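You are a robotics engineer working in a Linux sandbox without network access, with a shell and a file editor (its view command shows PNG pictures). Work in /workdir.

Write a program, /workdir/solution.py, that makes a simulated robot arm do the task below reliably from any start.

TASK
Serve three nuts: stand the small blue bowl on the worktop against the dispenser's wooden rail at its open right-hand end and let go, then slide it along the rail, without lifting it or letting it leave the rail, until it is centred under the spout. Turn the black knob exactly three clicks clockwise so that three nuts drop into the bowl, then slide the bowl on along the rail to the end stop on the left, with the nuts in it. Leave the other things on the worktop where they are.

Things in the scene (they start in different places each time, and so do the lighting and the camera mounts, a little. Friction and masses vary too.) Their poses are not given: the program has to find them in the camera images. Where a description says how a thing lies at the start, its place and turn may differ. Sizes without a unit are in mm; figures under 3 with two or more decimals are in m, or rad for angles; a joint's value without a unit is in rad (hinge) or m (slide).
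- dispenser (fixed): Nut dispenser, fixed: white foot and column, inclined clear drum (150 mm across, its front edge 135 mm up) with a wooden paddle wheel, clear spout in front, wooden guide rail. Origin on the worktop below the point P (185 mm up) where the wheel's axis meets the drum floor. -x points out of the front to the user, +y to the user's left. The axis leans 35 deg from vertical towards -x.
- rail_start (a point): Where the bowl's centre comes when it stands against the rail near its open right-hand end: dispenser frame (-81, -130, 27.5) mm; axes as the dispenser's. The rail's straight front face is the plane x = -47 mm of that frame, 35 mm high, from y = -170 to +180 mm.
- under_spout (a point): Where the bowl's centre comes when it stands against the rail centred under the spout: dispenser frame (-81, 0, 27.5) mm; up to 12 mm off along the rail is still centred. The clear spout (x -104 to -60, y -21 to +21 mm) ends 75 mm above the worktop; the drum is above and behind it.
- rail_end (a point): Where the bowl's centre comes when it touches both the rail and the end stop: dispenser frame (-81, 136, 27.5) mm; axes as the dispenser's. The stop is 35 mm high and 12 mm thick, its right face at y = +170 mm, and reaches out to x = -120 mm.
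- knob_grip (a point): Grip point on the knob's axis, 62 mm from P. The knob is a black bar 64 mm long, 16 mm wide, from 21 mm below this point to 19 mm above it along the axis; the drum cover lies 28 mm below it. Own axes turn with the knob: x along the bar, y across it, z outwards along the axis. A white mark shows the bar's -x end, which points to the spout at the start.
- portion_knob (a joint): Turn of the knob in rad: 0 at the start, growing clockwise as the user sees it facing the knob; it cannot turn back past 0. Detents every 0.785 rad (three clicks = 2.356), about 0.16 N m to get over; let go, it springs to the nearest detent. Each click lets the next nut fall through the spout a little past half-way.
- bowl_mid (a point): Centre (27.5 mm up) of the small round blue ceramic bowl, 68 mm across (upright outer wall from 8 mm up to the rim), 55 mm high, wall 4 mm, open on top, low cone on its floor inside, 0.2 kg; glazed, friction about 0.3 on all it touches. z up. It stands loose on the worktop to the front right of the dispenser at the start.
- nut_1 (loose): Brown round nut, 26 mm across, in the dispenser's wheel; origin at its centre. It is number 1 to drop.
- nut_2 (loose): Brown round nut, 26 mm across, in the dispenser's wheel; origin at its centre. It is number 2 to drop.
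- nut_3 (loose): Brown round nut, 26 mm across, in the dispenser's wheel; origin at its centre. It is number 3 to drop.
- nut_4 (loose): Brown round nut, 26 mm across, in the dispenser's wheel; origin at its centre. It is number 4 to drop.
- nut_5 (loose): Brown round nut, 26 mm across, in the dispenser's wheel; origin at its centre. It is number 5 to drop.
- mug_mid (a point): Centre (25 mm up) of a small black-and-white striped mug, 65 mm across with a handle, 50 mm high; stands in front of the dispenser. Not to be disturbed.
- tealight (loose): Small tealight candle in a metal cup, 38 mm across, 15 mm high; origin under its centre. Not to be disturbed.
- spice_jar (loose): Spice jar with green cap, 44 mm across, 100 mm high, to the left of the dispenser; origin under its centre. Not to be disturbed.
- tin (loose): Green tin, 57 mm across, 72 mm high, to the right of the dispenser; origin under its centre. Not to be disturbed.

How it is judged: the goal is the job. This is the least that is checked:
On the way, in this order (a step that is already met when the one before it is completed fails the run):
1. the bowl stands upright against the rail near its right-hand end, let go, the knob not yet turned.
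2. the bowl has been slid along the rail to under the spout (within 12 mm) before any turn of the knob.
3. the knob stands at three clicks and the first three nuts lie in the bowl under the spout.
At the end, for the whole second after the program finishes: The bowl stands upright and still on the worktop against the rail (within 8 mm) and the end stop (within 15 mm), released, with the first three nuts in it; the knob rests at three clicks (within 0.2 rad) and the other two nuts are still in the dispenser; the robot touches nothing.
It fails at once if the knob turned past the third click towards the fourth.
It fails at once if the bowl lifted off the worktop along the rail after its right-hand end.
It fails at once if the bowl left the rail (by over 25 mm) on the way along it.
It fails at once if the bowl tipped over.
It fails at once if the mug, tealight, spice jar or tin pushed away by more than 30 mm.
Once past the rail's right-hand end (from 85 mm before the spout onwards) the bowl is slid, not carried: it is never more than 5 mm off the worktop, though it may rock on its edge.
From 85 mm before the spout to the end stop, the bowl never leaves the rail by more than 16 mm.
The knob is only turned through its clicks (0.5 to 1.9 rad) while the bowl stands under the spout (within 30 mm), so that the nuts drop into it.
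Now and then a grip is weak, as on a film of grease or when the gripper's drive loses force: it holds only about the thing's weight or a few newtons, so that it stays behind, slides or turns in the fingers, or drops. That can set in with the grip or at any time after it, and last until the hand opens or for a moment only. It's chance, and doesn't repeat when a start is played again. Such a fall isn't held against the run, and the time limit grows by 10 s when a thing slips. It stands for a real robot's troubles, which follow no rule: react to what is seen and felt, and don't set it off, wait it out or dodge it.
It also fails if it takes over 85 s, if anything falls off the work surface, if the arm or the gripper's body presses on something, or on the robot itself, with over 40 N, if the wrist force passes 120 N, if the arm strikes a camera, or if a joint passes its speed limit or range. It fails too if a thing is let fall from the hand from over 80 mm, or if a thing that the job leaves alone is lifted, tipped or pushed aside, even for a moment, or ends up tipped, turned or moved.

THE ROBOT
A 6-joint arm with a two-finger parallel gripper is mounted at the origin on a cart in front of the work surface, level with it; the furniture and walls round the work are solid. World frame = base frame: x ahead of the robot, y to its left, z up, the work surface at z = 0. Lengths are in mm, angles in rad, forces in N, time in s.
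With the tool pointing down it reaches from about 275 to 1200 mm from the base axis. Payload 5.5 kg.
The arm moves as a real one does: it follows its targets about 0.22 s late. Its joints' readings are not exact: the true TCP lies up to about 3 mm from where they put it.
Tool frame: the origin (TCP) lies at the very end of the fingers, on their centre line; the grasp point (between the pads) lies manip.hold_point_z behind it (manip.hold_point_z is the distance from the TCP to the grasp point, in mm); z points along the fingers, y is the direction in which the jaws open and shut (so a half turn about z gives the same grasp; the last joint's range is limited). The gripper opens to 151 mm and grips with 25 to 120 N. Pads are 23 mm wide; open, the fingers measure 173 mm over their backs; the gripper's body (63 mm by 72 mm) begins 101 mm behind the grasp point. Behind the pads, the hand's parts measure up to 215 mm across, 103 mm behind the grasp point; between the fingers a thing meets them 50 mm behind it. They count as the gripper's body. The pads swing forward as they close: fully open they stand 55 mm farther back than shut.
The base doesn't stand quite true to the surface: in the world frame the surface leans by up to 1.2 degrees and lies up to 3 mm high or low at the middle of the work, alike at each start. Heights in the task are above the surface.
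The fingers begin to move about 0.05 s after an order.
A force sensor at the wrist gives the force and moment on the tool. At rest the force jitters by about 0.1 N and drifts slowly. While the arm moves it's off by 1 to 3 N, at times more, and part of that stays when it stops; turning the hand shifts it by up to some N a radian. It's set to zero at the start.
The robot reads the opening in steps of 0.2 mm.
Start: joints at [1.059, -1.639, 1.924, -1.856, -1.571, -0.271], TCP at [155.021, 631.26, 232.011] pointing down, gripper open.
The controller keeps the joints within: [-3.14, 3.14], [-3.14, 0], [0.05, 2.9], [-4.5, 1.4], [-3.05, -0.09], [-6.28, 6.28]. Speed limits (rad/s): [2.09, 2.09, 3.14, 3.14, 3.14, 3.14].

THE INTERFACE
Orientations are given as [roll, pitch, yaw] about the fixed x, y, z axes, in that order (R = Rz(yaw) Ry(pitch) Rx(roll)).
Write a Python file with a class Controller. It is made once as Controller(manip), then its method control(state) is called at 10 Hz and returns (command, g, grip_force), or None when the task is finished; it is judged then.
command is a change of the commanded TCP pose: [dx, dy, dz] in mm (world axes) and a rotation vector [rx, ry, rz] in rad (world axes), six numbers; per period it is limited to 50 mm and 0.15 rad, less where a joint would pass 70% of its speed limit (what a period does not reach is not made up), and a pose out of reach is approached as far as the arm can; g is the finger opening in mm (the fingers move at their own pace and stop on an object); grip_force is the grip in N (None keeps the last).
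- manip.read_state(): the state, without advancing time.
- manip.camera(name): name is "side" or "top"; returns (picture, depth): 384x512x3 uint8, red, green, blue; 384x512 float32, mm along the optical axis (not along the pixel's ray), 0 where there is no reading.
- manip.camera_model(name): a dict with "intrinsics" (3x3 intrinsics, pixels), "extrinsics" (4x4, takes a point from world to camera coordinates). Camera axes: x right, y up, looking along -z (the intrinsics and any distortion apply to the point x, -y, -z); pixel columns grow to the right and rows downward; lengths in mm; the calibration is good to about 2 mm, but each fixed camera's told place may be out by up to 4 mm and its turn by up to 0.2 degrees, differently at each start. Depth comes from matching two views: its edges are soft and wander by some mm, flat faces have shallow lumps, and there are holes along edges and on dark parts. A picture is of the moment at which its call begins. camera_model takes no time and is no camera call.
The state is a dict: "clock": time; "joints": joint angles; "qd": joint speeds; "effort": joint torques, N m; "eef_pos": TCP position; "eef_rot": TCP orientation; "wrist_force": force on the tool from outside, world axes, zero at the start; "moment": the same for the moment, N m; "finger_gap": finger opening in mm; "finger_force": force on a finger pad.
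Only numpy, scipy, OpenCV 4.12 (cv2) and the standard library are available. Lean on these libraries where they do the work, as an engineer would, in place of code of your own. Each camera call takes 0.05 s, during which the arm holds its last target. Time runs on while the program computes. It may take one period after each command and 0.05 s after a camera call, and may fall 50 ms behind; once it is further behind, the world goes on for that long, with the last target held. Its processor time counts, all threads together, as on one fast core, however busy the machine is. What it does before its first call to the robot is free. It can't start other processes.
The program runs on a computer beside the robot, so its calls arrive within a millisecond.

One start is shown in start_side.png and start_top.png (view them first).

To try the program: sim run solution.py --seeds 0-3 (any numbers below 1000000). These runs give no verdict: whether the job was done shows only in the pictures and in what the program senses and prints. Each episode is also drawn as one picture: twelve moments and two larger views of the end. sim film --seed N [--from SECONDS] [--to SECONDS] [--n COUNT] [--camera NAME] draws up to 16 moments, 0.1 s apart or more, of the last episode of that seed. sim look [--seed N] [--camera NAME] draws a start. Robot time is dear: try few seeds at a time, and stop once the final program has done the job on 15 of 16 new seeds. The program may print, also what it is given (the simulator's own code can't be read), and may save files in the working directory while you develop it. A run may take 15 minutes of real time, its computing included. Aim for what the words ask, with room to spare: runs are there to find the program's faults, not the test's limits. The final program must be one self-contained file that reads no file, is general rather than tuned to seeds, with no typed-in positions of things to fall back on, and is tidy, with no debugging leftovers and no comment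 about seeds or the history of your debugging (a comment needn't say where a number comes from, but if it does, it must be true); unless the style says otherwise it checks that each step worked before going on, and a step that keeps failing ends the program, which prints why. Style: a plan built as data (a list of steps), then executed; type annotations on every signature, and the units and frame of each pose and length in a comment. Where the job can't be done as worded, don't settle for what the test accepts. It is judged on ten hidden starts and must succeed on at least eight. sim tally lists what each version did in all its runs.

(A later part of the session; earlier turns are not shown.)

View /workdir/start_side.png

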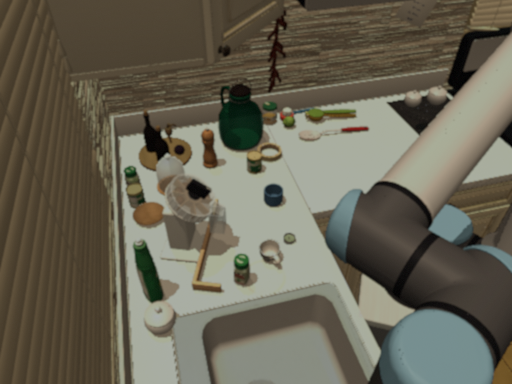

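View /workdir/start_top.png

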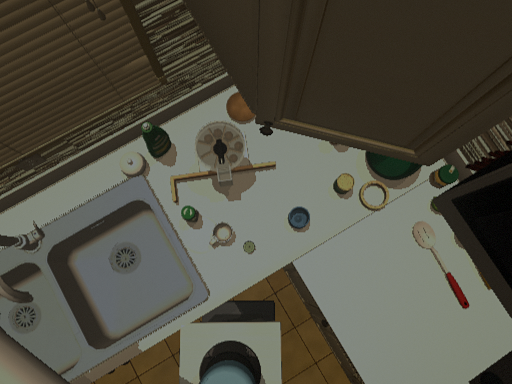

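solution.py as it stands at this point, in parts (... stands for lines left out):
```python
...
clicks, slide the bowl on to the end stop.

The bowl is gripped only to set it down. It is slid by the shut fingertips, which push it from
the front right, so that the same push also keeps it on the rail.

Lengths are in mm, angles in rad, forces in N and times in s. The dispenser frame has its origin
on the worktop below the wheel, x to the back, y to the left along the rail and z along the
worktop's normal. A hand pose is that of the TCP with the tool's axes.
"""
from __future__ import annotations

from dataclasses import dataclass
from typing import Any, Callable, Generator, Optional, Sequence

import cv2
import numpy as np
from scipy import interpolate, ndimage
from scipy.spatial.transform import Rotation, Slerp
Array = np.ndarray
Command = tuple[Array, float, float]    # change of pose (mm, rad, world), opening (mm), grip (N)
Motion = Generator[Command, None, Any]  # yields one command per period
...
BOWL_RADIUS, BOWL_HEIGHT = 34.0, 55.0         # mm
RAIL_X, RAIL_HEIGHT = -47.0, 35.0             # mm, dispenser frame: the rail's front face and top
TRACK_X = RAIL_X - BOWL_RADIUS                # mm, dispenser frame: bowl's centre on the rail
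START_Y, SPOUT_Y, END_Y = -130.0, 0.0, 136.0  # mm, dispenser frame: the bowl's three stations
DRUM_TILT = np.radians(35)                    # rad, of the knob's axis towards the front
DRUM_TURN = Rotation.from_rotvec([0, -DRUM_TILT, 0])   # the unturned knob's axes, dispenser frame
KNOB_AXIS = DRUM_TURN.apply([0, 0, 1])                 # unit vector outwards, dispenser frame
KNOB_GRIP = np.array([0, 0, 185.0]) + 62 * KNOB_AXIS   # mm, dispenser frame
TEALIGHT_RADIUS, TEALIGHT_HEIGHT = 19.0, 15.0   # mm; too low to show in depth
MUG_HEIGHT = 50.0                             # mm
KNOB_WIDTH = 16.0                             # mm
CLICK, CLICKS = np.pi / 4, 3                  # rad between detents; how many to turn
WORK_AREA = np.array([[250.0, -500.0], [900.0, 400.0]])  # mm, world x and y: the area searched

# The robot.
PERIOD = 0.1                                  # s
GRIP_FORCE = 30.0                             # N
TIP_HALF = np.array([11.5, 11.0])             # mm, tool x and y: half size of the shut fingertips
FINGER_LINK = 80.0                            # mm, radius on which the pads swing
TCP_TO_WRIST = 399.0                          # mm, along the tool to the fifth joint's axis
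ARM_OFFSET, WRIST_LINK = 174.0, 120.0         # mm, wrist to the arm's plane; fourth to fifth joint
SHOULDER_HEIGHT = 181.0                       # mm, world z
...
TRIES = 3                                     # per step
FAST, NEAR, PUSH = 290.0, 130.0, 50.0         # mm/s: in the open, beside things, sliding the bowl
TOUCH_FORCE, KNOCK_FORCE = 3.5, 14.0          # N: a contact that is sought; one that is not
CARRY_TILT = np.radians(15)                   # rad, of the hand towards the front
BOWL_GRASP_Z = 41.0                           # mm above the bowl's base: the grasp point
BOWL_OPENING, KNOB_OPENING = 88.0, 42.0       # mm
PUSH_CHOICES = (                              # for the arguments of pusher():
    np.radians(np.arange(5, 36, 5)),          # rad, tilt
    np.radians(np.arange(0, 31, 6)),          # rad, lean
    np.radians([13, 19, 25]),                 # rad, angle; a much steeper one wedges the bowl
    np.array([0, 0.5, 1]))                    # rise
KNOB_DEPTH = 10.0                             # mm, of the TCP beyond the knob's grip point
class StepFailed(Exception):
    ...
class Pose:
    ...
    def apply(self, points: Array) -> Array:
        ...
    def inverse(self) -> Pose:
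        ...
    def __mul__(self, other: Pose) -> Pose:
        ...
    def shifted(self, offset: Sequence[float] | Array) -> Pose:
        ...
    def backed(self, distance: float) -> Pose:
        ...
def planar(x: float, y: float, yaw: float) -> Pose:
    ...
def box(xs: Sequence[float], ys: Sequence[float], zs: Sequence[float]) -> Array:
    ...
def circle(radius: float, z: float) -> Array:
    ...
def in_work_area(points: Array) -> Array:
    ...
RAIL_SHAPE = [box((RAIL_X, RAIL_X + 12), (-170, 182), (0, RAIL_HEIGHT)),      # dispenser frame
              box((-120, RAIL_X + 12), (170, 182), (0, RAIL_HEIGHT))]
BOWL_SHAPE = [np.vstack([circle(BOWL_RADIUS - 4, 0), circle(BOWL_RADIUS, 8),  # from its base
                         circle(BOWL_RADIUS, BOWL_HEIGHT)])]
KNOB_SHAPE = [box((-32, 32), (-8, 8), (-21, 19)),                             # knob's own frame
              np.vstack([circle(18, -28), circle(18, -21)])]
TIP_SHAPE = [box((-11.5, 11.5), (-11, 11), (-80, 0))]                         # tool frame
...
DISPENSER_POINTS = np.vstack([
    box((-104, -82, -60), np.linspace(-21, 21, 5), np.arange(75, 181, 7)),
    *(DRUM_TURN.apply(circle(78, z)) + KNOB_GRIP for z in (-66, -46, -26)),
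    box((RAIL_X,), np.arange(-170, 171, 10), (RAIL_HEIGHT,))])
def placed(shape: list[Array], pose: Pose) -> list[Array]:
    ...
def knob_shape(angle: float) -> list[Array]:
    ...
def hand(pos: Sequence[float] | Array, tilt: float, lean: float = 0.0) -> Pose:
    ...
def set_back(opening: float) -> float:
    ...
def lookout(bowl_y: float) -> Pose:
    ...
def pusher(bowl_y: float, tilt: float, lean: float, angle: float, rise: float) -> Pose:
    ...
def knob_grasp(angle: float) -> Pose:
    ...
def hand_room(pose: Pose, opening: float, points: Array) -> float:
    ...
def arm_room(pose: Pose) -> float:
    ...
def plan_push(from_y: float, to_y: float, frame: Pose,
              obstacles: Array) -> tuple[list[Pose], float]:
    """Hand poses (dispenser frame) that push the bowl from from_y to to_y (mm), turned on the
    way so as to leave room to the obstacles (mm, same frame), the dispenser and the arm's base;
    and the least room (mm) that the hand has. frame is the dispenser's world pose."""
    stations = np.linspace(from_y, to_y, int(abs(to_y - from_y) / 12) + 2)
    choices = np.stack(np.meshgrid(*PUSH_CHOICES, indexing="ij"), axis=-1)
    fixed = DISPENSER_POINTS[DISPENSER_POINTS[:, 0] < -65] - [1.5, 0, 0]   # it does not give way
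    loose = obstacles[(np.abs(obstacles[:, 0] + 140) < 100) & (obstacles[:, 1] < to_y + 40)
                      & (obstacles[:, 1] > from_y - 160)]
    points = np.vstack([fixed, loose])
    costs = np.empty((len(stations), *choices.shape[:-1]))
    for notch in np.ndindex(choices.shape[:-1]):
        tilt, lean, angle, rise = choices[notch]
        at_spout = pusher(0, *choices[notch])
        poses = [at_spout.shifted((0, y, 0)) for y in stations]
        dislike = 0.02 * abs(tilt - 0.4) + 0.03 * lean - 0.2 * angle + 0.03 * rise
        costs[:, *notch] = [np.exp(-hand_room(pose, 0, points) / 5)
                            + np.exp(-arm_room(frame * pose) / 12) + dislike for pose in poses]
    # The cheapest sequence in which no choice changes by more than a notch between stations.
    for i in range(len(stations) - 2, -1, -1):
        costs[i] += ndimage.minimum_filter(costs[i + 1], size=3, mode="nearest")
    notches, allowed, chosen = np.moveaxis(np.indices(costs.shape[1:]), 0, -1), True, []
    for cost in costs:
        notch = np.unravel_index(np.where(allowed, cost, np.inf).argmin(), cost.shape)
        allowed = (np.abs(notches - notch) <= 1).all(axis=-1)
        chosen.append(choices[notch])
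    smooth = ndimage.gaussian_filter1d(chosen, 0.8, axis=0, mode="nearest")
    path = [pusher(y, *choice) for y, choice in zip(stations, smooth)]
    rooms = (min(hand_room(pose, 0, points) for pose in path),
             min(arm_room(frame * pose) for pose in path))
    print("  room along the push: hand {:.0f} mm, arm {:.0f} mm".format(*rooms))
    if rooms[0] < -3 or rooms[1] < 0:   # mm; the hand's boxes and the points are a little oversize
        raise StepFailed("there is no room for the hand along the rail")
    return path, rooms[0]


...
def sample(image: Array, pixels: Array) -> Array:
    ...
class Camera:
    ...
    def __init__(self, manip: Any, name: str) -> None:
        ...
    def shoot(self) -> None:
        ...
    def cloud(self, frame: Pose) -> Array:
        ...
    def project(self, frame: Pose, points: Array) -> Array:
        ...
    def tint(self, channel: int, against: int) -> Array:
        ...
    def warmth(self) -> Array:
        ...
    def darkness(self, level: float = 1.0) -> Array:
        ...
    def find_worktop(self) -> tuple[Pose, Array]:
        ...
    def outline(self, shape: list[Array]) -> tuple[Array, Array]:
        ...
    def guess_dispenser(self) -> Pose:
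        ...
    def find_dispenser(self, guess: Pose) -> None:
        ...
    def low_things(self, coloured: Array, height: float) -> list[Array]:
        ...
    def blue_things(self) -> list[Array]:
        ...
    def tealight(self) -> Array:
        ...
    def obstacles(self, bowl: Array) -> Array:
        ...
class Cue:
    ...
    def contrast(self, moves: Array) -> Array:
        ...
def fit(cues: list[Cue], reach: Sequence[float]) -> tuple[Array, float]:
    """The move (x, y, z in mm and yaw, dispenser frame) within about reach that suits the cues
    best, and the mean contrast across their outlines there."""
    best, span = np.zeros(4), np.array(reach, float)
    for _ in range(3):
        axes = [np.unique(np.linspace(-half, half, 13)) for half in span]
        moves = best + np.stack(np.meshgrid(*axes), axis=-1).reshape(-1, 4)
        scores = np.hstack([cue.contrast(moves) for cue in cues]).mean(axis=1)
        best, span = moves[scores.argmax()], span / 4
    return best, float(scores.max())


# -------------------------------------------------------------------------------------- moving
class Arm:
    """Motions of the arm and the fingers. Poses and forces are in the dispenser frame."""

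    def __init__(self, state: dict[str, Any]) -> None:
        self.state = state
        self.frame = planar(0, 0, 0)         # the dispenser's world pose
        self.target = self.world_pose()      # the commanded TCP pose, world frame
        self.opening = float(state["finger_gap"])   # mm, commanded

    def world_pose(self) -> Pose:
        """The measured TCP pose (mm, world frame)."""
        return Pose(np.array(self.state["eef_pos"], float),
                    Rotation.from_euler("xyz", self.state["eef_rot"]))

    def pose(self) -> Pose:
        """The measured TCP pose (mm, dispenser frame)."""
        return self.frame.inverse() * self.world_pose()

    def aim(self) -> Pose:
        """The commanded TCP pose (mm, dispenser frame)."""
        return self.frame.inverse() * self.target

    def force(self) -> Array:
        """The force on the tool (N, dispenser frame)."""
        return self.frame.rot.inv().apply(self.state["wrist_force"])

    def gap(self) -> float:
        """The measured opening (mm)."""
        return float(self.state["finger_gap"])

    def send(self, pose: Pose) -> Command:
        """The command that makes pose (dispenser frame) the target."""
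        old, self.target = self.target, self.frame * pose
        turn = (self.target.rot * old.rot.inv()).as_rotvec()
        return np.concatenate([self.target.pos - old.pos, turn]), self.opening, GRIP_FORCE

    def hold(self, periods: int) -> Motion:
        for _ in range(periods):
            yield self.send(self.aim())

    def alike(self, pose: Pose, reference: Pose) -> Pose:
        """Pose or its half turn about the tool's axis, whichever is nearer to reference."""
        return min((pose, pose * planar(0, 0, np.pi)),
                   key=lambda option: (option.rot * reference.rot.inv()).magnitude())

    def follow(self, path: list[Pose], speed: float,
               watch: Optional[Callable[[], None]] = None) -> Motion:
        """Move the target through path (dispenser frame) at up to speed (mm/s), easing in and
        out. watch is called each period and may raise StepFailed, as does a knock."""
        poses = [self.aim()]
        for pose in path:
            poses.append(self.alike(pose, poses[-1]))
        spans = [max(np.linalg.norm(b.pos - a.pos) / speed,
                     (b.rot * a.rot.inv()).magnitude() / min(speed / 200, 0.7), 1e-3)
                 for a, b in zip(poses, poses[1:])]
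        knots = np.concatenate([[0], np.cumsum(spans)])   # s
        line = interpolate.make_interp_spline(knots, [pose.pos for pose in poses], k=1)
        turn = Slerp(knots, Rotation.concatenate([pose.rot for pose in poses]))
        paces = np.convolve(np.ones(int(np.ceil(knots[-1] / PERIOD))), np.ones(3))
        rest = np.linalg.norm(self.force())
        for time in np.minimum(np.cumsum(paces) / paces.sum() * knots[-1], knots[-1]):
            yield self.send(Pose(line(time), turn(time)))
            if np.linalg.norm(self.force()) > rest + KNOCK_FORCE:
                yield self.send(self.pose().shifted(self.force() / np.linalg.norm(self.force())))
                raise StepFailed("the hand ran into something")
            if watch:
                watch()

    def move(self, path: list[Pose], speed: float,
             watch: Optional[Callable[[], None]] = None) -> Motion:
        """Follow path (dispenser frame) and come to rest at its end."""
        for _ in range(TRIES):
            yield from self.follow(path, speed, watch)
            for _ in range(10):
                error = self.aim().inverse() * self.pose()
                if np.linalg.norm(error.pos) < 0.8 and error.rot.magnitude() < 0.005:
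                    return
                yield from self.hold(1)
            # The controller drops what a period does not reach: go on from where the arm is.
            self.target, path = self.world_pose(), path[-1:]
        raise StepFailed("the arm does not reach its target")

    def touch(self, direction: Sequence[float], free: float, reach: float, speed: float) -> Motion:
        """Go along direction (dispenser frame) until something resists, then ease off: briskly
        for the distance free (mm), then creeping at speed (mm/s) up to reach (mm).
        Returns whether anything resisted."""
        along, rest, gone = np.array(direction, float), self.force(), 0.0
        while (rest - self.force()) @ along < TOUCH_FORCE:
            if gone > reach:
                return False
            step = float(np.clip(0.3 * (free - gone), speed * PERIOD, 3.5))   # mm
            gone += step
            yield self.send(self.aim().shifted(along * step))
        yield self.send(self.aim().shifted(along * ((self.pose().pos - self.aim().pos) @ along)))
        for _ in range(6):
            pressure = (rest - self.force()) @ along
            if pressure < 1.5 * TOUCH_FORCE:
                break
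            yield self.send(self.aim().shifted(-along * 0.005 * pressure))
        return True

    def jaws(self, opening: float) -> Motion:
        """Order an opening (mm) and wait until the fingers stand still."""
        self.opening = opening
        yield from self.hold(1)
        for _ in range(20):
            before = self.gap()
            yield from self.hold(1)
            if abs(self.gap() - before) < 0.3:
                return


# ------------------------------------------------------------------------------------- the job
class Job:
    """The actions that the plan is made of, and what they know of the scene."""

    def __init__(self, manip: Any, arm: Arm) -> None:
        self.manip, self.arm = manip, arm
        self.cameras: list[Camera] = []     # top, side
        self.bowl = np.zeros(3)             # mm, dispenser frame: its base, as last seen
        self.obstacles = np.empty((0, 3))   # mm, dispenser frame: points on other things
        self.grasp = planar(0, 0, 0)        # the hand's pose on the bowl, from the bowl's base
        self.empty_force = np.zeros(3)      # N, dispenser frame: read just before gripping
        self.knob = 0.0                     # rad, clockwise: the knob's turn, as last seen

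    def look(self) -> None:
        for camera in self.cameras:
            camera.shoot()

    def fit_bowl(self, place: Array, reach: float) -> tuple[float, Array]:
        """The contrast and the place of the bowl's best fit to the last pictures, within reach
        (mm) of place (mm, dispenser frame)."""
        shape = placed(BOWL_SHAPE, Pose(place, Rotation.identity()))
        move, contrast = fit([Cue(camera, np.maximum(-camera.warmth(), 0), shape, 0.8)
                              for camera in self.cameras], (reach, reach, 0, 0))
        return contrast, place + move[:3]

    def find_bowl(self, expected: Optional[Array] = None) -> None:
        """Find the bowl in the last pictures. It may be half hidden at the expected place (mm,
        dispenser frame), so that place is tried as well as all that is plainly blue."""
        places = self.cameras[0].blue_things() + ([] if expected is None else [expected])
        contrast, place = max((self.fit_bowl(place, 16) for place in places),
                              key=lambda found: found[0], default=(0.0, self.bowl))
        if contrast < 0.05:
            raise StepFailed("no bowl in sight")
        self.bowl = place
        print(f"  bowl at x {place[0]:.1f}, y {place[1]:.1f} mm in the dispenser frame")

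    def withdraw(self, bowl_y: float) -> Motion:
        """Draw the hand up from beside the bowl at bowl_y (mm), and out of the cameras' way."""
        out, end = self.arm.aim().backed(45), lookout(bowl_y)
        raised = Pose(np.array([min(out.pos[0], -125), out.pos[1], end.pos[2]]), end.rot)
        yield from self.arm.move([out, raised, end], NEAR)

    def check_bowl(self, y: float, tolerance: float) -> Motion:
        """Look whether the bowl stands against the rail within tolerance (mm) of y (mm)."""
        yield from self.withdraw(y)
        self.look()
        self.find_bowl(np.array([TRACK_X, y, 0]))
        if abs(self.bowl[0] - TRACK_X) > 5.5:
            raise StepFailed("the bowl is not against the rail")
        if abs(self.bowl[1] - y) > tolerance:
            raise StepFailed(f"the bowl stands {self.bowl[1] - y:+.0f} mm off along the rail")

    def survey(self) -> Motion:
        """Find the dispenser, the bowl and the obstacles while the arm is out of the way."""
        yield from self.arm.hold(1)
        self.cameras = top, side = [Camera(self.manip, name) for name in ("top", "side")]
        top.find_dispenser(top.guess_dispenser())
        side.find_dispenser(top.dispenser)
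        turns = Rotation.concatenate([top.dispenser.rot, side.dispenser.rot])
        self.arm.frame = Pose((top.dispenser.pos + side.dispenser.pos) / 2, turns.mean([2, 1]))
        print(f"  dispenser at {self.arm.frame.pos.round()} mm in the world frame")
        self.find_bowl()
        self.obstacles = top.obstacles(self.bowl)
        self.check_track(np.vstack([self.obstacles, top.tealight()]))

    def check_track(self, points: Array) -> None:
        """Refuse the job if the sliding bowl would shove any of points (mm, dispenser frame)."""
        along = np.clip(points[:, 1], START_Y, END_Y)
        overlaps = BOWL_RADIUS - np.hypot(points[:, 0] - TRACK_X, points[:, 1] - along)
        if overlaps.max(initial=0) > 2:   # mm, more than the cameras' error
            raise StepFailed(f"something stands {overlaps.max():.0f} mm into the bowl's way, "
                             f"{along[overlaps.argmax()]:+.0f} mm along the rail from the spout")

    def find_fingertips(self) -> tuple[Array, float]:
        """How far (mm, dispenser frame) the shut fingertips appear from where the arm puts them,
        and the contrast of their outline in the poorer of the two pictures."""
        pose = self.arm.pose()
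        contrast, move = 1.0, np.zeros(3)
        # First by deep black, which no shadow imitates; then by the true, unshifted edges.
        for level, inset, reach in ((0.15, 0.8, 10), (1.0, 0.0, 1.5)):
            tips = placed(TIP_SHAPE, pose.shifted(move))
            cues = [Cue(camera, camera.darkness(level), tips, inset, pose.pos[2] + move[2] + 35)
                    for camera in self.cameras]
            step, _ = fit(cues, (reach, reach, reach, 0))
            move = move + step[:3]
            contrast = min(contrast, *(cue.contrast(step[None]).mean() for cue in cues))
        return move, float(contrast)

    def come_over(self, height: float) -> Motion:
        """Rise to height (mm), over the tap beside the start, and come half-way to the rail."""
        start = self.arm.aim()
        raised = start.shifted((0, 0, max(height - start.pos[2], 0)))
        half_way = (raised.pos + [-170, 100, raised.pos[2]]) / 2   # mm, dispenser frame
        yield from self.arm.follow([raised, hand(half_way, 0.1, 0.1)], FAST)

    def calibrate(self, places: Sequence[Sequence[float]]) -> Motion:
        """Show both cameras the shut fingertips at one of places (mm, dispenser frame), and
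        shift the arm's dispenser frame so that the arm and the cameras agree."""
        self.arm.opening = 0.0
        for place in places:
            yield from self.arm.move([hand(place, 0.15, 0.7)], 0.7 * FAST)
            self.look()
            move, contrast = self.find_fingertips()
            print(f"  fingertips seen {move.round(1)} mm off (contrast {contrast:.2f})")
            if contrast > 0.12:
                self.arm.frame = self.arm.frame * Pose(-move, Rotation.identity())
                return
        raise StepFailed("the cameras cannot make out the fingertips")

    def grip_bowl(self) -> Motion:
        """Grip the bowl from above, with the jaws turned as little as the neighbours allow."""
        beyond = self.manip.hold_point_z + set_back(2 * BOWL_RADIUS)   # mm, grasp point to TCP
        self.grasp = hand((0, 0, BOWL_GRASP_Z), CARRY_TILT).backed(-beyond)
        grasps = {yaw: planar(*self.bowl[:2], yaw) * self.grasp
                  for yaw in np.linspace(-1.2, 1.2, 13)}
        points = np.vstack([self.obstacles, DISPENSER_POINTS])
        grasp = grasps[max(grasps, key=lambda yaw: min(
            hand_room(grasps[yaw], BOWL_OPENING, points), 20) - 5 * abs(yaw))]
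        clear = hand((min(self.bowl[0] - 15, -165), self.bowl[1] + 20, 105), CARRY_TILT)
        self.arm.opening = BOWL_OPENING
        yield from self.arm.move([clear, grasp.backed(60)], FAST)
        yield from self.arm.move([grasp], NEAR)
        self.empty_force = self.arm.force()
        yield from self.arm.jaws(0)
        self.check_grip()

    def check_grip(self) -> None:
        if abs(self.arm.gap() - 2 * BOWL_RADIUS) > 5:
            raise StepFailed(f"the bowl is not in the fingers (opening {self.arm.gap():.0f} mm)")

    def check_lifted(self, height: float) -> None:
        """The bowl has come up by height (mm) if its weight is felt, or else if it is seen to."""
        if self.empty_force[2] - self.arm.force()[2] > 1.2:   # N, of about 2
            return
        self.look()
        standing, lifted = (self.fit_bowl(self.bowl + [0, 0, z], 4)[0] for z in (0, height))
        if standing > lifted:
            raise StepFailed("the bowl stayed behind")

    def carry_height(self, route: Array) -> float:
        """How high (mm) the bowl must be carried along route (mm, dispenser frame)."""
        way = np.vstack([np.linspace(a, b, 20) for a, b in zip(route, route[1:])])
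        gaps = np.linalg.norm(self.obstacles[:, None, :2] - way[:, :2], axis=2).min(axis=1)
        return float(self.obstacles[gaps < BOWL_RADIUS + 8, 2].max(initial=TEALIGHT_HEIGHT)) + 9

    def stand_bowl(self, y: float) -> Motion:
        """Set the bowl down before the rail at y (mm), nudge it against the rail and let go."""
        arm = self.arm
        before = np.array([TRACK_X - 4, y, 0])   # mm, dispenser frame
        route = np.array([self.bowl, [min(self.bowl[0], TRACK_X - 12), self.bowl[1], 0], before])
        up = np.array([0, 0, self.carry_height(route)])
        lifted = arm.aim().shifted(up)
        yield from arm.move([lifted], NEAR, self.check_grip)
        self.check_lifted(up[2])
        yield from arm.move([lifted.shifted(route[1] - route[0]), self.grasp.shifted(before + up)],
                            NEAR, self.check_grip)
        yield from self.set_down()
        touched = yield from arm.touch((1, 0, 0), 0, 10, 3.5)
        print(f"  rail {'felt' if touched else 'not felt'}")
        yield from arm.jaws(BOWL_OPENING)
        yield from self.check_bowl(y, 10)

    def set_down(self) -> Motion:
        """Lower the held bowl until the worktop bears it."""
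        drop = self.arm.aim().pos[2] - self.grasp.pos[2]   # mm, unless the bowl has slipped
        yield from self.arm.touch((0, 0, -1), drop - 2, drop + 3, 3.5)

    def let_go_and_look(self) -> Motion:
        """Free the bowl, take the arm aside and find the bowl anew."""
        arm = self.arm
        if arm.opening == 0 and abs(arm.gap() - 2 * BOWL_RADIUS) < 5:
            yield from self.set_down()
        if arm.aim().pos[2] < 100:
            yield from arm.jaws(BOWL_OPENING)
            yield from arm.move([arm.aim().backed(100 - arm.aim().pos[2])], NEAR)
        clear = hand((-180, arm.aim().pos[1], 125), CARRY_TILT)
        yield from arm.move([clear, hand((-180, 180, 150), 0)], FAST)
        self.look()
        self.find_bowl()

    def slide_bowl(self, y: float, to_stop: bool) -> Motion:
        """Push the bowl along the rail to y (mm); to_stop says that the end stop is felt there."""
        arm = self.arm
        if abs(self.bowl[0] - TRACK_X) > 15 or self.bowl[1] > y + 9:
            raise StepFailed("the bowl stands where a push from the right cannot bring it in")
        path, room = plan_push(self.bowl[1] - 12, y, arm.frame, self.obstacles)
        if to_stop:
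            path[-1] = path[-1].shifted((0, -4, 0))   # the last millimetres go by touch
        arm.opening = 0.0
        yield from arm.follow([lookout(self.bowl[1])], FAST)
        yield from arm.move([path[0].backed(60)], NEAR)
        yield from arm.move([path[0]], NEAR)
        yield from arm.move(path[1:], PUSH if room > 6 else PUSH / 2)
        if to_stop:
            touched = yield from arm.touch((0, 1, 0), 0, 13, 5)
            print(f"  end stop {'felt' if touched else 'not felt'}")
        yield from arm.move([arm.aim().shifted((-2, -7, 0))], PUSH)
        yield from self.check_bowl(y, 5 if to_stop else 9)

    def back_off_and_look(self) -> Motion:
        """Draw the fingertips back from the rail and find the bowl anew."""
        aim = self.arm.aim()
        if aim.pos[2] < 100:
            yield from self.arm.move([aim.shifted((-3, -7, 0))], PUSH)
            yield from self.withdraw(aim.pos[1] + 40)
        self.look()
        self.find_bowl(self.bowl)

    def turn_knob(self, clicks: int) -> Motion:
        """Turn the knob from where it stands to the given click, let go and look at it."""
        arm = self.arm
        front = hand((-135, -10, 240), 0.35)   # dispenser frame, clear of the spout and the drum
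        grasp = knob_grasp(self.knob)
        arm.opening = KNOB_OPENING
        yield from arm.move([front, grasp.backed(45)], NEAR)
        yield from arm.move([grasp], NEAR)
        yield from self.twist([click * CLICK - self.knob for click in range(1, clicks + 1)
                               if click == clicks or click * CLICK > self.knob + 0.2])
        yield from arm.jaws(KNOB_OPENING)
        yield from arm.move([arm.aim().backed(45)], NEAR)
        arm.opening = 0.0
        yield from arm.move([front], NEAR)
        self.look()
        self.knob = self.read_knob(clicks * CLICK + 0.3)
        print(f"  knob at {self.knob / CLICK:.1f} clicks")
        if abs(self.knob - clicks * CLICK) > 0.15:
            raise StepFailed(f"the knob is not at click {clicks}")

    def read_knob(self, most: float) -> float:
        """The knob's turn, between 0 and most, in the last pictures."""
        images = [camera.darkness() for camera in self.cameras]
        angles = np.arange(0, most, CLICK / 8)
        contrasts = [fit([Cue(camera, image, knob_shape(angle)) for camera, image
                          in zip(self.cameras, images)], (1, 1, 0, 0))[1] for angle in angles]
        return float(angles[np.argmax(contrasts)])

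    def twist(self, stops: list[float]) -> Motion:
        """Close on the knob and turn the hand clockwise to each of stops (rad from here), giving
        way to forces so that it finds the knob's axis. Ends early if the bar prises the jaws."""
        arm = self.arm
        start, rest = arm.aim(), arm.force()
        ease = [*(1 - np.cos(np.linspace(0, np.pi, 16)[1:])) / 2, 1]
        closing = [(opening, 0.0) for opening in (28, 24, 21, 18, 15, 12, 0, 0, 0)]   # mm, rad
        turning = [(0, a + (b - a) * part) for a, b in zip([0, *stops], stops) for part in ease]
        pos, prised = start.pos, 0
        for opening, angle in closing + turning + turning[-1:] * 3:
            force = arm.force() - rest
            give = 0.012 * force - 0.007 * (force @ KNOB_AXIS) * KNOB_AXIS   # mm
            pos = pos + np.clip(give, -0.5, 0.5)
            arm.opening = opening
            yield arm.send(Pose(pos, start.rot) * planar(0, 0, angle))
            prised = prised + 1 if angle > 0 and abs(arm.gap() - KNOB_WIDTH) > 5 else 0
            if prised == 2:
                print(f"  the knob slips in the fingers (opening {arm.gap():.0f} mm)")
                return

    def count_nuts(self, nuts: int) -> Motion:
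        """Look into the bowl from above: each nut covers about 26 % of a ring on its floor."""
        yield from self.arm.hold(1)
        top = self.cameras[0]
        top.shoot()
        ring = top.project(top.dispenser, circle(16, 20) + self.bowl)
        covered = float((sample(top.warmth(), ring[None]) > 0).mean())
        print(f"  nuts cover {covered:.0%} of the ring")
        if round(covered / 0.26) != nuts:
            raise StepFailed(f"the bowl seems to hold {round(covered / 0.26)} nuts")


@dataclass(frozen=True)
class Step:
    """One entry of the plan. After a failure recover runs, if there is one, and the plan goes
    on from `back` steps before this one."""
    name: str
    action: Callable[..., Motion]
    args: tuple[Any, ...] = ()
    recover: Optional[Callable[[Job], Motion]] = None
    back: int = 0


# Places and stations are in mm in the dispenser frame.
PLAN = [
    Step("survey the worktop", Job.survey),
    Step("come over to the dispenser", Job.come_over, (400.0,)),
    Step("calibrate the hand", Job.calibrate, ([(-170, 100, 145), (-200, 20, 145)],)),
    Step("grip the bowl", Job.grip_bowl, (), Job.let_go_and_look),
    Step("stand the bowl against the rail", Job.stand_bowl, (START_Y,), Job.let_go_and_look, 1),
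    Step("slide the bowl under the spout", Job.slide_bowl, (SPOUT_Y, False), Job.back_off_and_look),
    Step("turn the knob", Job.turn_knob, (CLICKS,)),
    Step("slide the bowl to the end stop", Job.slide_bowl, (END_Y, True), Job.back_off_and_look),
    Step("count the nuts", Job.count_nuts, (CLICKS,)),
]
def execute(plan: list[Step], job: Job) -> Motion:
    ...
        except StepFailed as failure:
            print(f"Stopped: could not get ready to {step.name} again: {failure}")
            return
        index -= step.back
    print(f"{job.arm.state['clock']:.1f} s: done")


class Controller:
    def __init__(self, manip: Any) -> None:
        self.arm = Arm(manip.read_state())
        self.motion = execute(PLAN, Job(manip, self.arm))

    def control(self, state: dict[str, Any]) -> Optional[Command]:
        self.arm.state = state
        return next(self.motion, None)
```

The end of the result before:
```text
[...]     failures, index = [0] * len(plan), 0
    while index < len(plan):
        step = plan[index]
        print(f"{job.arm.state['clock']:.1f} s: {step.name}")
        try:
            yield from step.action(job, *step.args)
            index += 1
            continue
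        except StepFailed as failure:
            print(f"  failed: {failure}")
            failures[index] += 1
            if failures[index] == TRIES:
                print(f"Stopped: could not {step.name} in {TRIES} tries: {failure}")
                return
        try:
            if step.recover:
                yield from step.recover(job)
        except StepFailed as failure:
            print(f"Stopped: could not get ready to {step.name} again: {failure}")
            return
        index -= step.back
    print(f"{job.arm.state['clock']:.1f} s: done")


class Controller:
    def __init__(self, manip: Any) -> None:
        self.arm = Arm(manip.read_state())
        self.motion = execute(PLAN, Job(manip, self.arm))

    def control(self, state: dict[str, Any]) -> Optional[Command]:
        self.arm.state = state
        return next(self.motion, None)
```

```bash
cd /workdir; python3 - <<'E'
s=open('solution.py').read()
def rep(a,b):
    global s
    assert s.count(a)==1,(s.count(a),a)
    s=s.replace(a,b)
rep('''    def read_knob(''','''    def leave_knob(self) -> Motion:
        """Open the fingers and draw them off the knob along its axis, if they are at it."""
        if np.linalg.norm(self.arm.aim().pos - KNOB_GRIP) < 30:   # mm, dispenser frame
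            yield from self.arm.jaws(KNOB_OPENING)
            yield from self.arm.move([self.arm.aim().backed(45)], NEAR)

    def read_knob(''')
rep('''        yield from arm.jaws(KNOB_OPENING)
        yield from arm.move([arm.aim().backed(45)], NEAR)
''','''        yield from self.leave_knob()
''')
rep('Job.turn_knob, (CLICKS,))','Job.turn_knob, (CLICKS,), Job.leave_knob)')
rep("TEALIGHT_RADIUS, TEALIGHT_HEIGHT = 19.0, 15.0   # mm; too low to show in depth\nMUG_HEIGHT = 50.0                             # mm\nKNOB_WIDTH = 16.0                             # mm\nCLICK, CLICKS = np.pi / 4, 3                  # rad between detents; how many to turn\n",
"KNOB_WIDTH = 16.0                             # mm\nCLICK, CLICKS = np.pi / 4, 3                  # rad between detents; how many to turn\nTEALIGHT_RADIUS, TEALIGHT_HEIGHT = 19.0, 15.0  # mm; too low to show in depth\nMUG_HEIGHT = 50.0                             # mm\n")
rep("worktop's normal. A hand pose is that of the TCP with the tool's axes.","worktop's normal. A hand pose is that of the TCP with the tool's axes. Poses, places and offsets\nare in the dispenser frame unless another frame is named.")
rep("        clear = hand((min(self.bowl[0] - 15, -165)","        # mm, dispenser frame: above the neighbours and well in front of the spout\n        clear = hand((min(self.bowl[0] - 15, -165)")
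rep("        clear = hand((-180, arm.aim().pos[1], 125), CARRY_TILT)\n        yield from arm.move([clear, hand((-180, 180, 150), 0)], FAST)",
"        clear = hand((-180, arm.aim().pos[1], 125), CARRY_TILT)   # mm, dispenser frame\n        aside = hand((-180, 180, 150), 0)                         # mm, dispenser frame\n        yield from arm.move([clear, aside], FAST)")
rep("        if arm.aim().pos[2] < 100:\n","        if arm.aim().pos[2] < 100:   # mm above the worktop\n")
rep("        if aim.pos[2] < 100:\n","        if aim.pos[2] < 100:   # mm above the worktop\n")
rep("front = hand((-135, -10, 240), 0.35)   # dispenser frame, clear of the spout and the drum","front = hand((-135, -10, 240), 0.35)   # mm, dispenser frame: clear of spout and drum")
rep("        raised = Pose(np.array([min(out.pos[0], -125)","        # mm, dispenser frame: up before sideways, and in front of the spout\n        raised = Pose(np.array([min(out.pos[0], -125)")
rep("    def check_grip(self) -> None:\n",'    def check_grip(self) -> None:\n        """The fingers must stand the bowl\'s width (within 5 mm) apart."""\n')
rep("    def look(self) -> None:\n",'    def look(self) -> None:\n        """Take a new picture with each camera."""\n')
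rep("    def hold(self, periods: int) -> Motion:\n",'    def hold(self, periods: int) -> Motion:\n        """Keep the target for some periods."""\n')
rep("TRACK_X) > 5.5:","TRACK_X) > 5.5:   # mm")
rep("self.bowl[1] > y + 9:","self.bowl[1] > y + 9:   # mm")
rep("clicks * CLICK) > 0.15:","clicks * CLICK) > 0.15:   # rad")
rep("arm.move([arm.aim().shifted((-2, -7, 0))], PUSH)","arm.move([arm.aim().shifted((-2, -7, 0))], PUSH)   # mm, off the bowl")
rep("circle(16, 20) + self.bowl)","circle(16, 20) + self.bowl)   # mm, dispenser frame")
rep('''    fixed = DISPENSER_POINTS[DISPENSER_POINTS[:, 0] < -65] - [1.5, 0, 0]   # it does not give way
''','''    # mm, dispenser frame: the points near the way, with a margin on what does not give way
    fixed = DISPENSER_POINTS[DISPENSER_POINTS[:, 0] < -65] - [1.5, 0, 0]
''')
rep("class Controller:\n",'class Controller:\n    """Runs the plan, one command per call."""\n\n')
open('solution.py','w').write(s)
import ast
for n in ast.walk(ast.parse(s)):
    if isinstance(n,ast.FunctionDef):
        assert n.returns is not None and all(a.annotation or a.arg=='self' for a in n.args.args),n.name
print(max(map(len,s.split('\n'))),s.count('\n'))
E
md5sum solution.py; sim run solution.py --seeds 1000-1003 | grep -v '  [0-9.]* s: [^d]'
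```

```text
100 887
062b27c1fa605fa31d3deb0afcff98d1  solution.py
seed 1000: ran (54.82 s, 1.47 s of it while the program computed)
  peaks (forces smoothed over 0.04 s; joint_speed as a share of its limit): {'wrist_N': 18.1, 'joint_speed': 0.41}
  printed:
      dispenser at [608. -35.   5.] mm in the world frame
      bowl at x -160.4, y -228.9 mm in the dispenser frame
      fingertips seen [-2.5  2.1  4.5] mm off (contrast 0.42)
      rail felt
      bowl at x -80.3, y -131.0 mm in the dispenser frame
      room along the push: hand 18 mm, arm 110 mm
      bowl at x -81.2, y -2.0 mm in the dispenser frame
      knob at 3.0 clicks
      room along the push: hand 11 mm, arm 43 mm
      end stop felt
      bowl at x -81.2, y 134.7 mm in the dispenser frame
      nuts cover 82% of the ring
    53.5 s: done
seed 1001: ran (55.35 s, 1.4 s of it while the program computed)
  peaks (forces smoothed over 0.04 s; joint_speed as a share of its limit): {'wrist_N': 21.24, 'joint_speed': 0.36}
  printed:
      dispenser at [661. -27.   2.] mm in the world frame
      bowl at x -224.8, y -233.3 mm in the dispenser frame
      fingertips seen [-0.9 -3.1 -0.5] mm off (contrast 0.50)
      rail felt
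      bowl at x -80.7, y -131.8 mm in the dispenser frame
      room along the push: hand 18 mm, arm 123 mm
      bowl at x -81.3, y -2.0 mm in the dispenser frame
      knob at 3.0 clicks
      room along the push: hand 11 mm, arm 42 mm
      end stop felt
      bowl at x -81.5, y 136.0 mm in the dispenser frame
      nuts cover 82% of the ring
    54.0 s: done
seed 1002: ran (55.29 s, 1.34 s of it while the program computed)
  peaks (forces smoothed over 0.04 s; joint_speed as a share of its limit): {'wrist_N': 17.52, 'joint_speed': 0.35}
  printed:
      dispenser at [677. -34.   1.] mm in the world frame
      bowl at x -223.2, y -181.6 mm in the dispenser frame
      fingertips seen [ 1.  -1.5 -2.5] mm off (contrast 0.40)
      rail felt
      bowl at x -79.9, y -131.2 mm in the dispenser frame
      room along the push: hand 18 mm, arm 126 mm
      bowl at x -82.3, y -1.3 mm in the dispenser frame
      knob at 3.0 clicks
      room along the push: hand 12 mm, arm 58 mm
      end stop felt
      bowl at x -81.3, y 136.0 mm in the dispenser frame
      nuts cover 75% of the ring
    53.9 s: done
seed 1003: ran (53.91 s, 1.46 s of it while the program computed)
  peaks (forces smoothed over 0.04 s; joint_speed as a share of its limit): {'wrist_N': 13.71, 'joint_speed': 0.43}
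  printed:
      dispenser at [612. -68.  -2.] mm in the world frame
      bowl at x -126.6, y -200.6 mm in the dispenser frame
      fingertips seen [-2.5 -0.8 -2.2] mm off (contrast 0.54)
      rail felt
      bowl at x -81.0, y -131.2 mm in the dispenser frame
      room along the push: hand 18 mm, arm 134 mm
      bowl at x -82.2, y -0.2 mm in the dispenser frame
      knob at 3.0 clicks
      room along the push: hand 11 mm, arm 63 mm
      end stop felt
      bowl at x -81.3, y 136.8 mm in the dispenser frame
      nuts cover 82% of the ring
    52.6 s: done
seed 1000 drawn, picture: /workdir/pics/film_61_1000.png
seed 1001 drawn, picture: /workdir/pics/film_61_1001.png
seed 1002 drawn, picture: /workdir/pics/film_61_1002.png
seed 1003 drawn, picture: /workdir/pics/film_61_1003.png
4 run
```

```bash
cd /workdir; for r in 1004-1007 1008-1011 1012-1015; do sim run solution.py --seeds $r > dev/out_$r.txt; grep -v '  [0-9.]* s: [^d]\|printed\|drawn\|dispenser at\| felt$' dev/out_$r.txt | sed 's/ mm in the dispenser frame//; s/(forces smoothed.*limit)//; s/room along the push//' | tr -s ' ' | tr '\n' ';' | sed 's/seed /\nseed /g'; grep 'not felt' dev/out_$r.txt; if grep -q 'stopped at\|Traceback' dev/out_$r.txt; then break; fi; done
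```

```text

seed 1004: ran (54.84 s, 1.49 s of it while the program computed); peaks : {'wrist_N': 19.63, 'joint_speed': 0.4}; bowl at x -206.4, y -134.9; fingertips seen [-2.2 -4. 2.8] mm off (contrast 0.76); bowl at x -80.2, y -130.5; : hand 18 mm, arm 99 mm; bowl at x -81.0, y -2.3; knob at 3.0 clicks; : hand 10 mm, arm 41 mm; bowl at x -81.2, y 135.5; nuts cover 80% of the ring; 53.5 s: done;
seed 1005: ran (54.43 s, 1.38 s of it while the program computed); peaks : {'wrist_N': 12.9, 'joint_speed': 0.44}; bowl at x -115.3, y -195.7; fingertips seen [-1.4 0.1 -1.9] mm off (contrast 0.53); bowl at x -79.7, y -130.6; : hand 18 mm, arm 142 mm; bowl at x -80.7, y -2.5; knob at 3.0 clicks; : hand 11 mm, arm 74 mm; bowl at x -80.0, y 135.3; nuts cover 78% of the ring; 53.1 s: done;
seed 1006: ran (55.27 s, 1.42 s of it while the program computed); peaks : {'wrist_N': 18.84, 'joint_speed': 0.41}; bowl at x -188.2, y -256.6; fingertips seen [-1.7 1. -1.5] mm off (contrast 0.50); bowl at x -81.0, y -132.2; : hand 18 mm, arm 109 mm; bowl at x -81.7, y -0.8; knob at 3.0 clicks; : hand 11 mm, arm 44 mm; bowl at x -82.3, y 137.2; nuts cover 80% of the ring; 53.9 s: done;
seed 1007: ran (55.43 s, 1.38 s of it while the program computed); peaks : {'wrist_N': 20.61, 'joint_speed': 0.37}; bowl at x -231.1, y -203.3; fingertips seen [-2.1 -2.2 -0.1] mm off (contrast 0.58); bowl at x -80.0, y -132.8; : hand 18 mm, arm 133 mm; bowl at x -82.2, y -1.8; knob at 3.0 clicks; : hand 12 mm, arm 54 mm; bowl at x -82.0, y 135.7; nuts cover 80% of the ring; 54.1 s: done;4 run;
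seed 1008: ran (55.44 s, 1.49 s of it while the program computed); peaks : {'wrist_N': 18.82, 'joint_speed': 0.4}; bowl at x -145.1, y -288.9; fingertips seen [-2.5 1. 4.7] mm off (contrast 0.68); bowl at x -81.0, y -130.7; : hand 18 mm, arm 99 mm; bowl at x -82.2, y -0.8; knob at 3.0 clicks; : hand 10 mm, arm 42 mm; bowl at x -81.5, y 135.8; nuts cover 75% of the ring; 54.1 s: done;
seed 1009: ran (55.69 s, 1.44 s of it while the program computed); peaks : {'wrist_N': 14.23, 'joint_speed': 0.4}; bowl at x -184.0, y -255.1; fingertips seen [-1.9 -1.1 -1.2] mm off (contrast 0.45); bowl at x -80.5, y -132.6; : hand 18 mm, arm 130 mm; bowl at x -82.2, y -1.5; knob at 3.0 clicks; : hand 11 mm, arm 41 mm; bowl at x -81.7, y 135.7; nuts cover 80% of the ring; 54.3 s: done;
seed 1010: ran (55.14 s, 1.49 s of it while the program computed); peaks : {'wrist_N': 20.66, 'joint_speed': 0.38}; bowl at x -219.1, y -91.6; fingertips seen [-5. 2.6 1.5] mm off (contrast 0.44); bowl at x -81.1, y -132.3; : hand 18 mm, arm 162 mm; bowl at x -81.8, y -2.0; knob at 3.0 clicks; : hand 11 mm, arm 47 mm; bowl at x -81.5, y 136.5; nuts cover 75% of the ring; 53.8 s: done;
seed 1011: ran (56.28 s, 1.52 s of it while the program computed); peaks : {'wrist_N': 17.78, 'joint_speed': 0.42}; bowl at x -157.5, y -351.9; fingertips seen [0.2 0.2 1.4] mm off (contrast 0.73); bowl at x -80.1, y -130.3; : hand 16 mm, arm 80 mm; bowl at x -81.3, y -2.0; knob at 3.0 clicks; : hand 7 mm, arm 28 mm; bowl at x -81.5, y 136.6; nuts cover 82% of the ring; 54.9 s: done;4 run;
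seed 1012: ran (54.18 s, 1.43 s of it while the program computed); peaks : {'wrist_N': 16.0, 'joint_speed': 0.37}; bowl at x -143.1, y -208.8; fingertips seen [-0.7 0.8 1.1] mm off (contrast 0.36); bowl at x -80.8, y -130.8; : hand 18 mm, arm 134 mm; bowl at x -82.0, y 0.5; knob at 3.0 clicks; : hand 11 mm, arm 45 mm; bowl at x -81.7, y 136.6; nuts cover 78% of the ring; 52.8 s: done;
seed 1013: ran (54.67 s, 1.42 s of it while the program computed); peaks : {'wrist_N': 16.81, 'joint_speed': 0.4}; bowl at x -158.3, y -224.2; fingertips seen [-5.3 -0.5 0.3] mm off (contrast 0.35); bowl at x -80.7, y -131.4; : hand 18 mm, arm 92 mm; bowl at x -81.2, y -2.3; knob at 3.0 clicks; : hand 8 mm, arm 41 mm; bowl at x -81.5, y 135.2; nuts cover 78% of the ring; 53.3 s: done;
seed 1014: ran (54.93 s, 1.48 s of it while the program computed); peaks : {'wrist_N': 18.93, 'joint_speed': 0.37}; bowl at x -220.6, y -61.4; fingertips seen [-5. 0.1 2. ] mm off (contrast 0.30); bowl at x -80.5, y -130.7; : hand 18 mm, arm 177 mm; bowl at x -81.0, y -1.0; knob at 3.0 clicks; : hand 11 mm, arm 60 mm; bowl at x -81.7, y 136.4; nuts cover 80% of the ring; 53.6 s: done;
seed 1015: ran (55.64 s, 1.39 s of it while the program computed); peaks : {'wrist_N': 25.31, 'joint_speed': 0.43}; bowl at x -162.7, y -261.0; fingertips seen [-5.3 5.8 0.4] mm off (contrast 0.71); bowl at x -79.4, y -131.9; : hand 18 mm, arm 146 mm; bowl at x -82.5, y -2.0; knob at 3.0 clicks; : hand 11 mm, arm 44 mm; bowl at x -81.7, y 136.7; nuts cover 78% of the ring; 54.3 s: done;4 run;
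```

```bash
cd /workdir; sim run solution.py --seeds 138 | tail -5; python3 - <<'E'
import cv2,glob,numpy as np
T=[]
for s in range(1000,1016):
    im=cv2.imread(glob.glob(f'pics/film_*_{s}.png')[0]);c=im[-450:,:600][120:330,165:425];c=cv2.resize(c,(470,380),interpolation=cv2.INTER_CUBIC);cv2.putText(c,str(s),(3,20),0,.7,(0,0,255),2);T.append(c)
cv2.imwrite('dev/m.png',np.vstack([np.hstack(T[i:i+4]) for i in range(0,16,4)]))
E
sim tally | tail -25; md5sum solution.py; cat dev/out_*.txt | grep -c 'failed\|slips\|not felt'
```

View /workdir/dev/m.png

```text
      bowl at x -111.7, y -159.8 mm in the dispenser frame
      failed: something stands 7 mm into the bowl's way, +45 mm along the rail from the spout
    Stopped: could not survey the worktop in 3 tries: something stands 7 mm into the bowl's way, +45 mm along the rail from the spout
seed 138 drawn, picture: /workdir/pics/film_74_138.png
1 run
version 1, dev/grab.py: 6 runs, on seeds 0-5; peak wrist force 0 N, highest fall 0 mm, largest shift of a thing to be left alone 0 mm
version 2, dev/grab.py: 31 runs, on seeds 6-19,103,106,108,110-111,113-115,120,123,131,133,138,141-143,145; peak wrist force 0 N, highest fall 0 mm, largest shift of a thing to be left alone 0 mm
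version 3, dev/exp1.py: 1 runs, on seeds 3; peak wrist force 64 N, highest fall 0 mm, largest shift of a thing to be left alone 0 mm
version 4, dev/logged.py: 12 runs, on seeds 0-3,108,110,123,131,145,201; peak wrist force 43 N, highest fall 101 mm, largest shift of a thing to be left alone 8 mm
version 5, dev/fault.py: 4 runs, on seeds 200-202; peak wrist force 22 N, highest fall 96 mm, largest shift of a thing to be left alone 0 mm
version 6, dev/lift.py: 3 runs, on seeds 115,133,142; peak wrist force 7 N, highest fall 0 mm, largest shift of a thing to be left alone 0 mm
version 7, solution.py as it stands: 17 runs, on seeds 138,1000-1015; peak wrist force 25 N, highest fall 101 mm, largest shift of a thing to be left alone 0 mm
062b27c1fa605fa31d3deb0afcff98d1  solution.py
0
```

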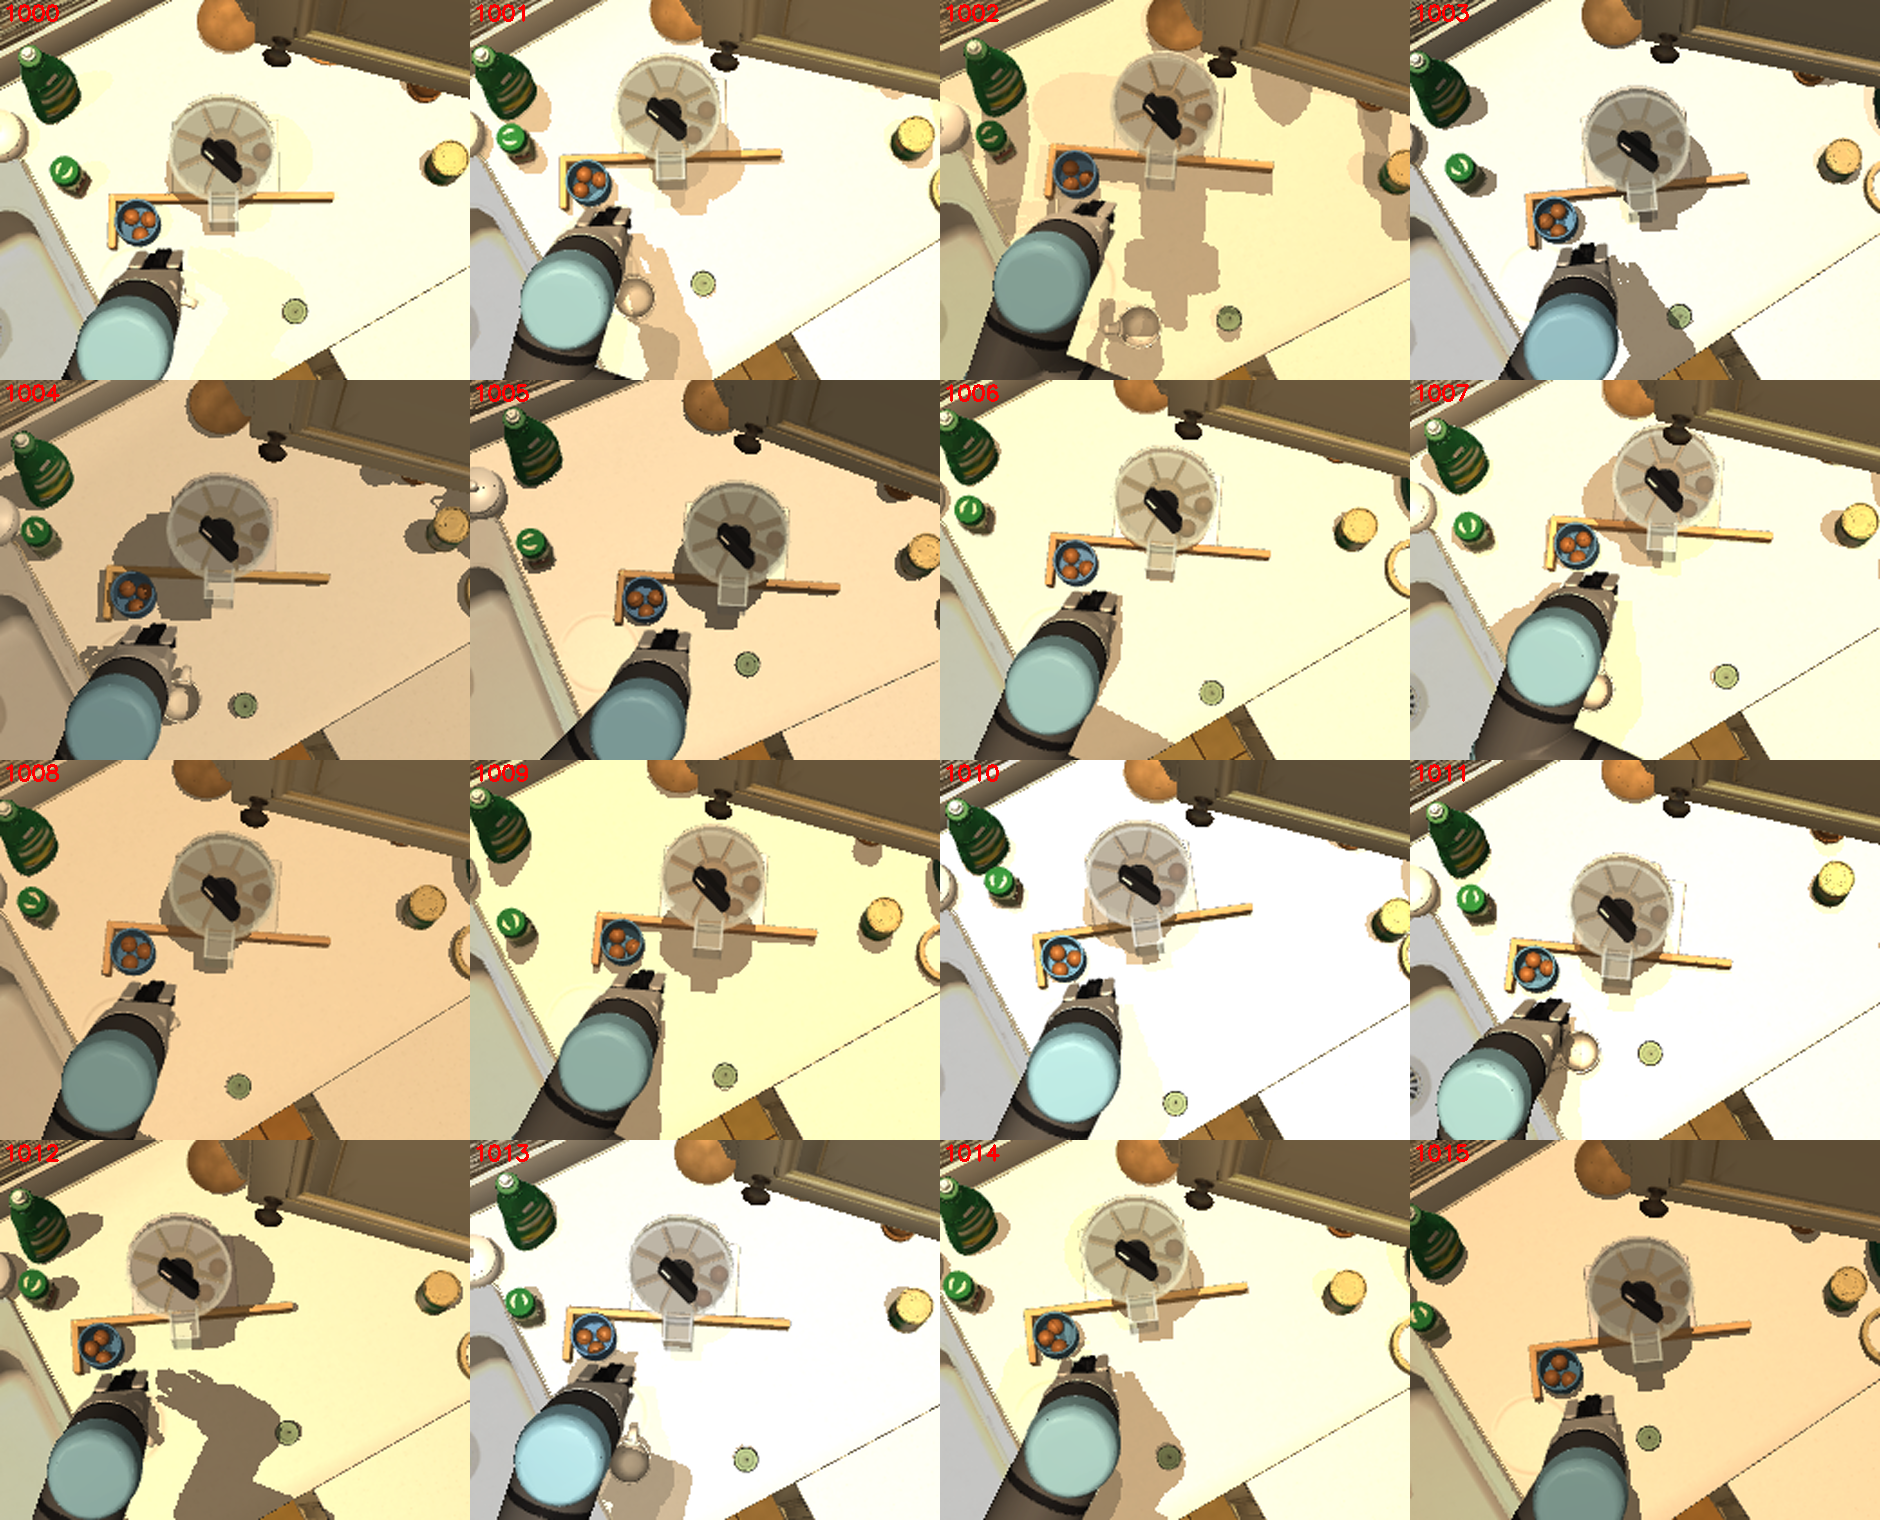

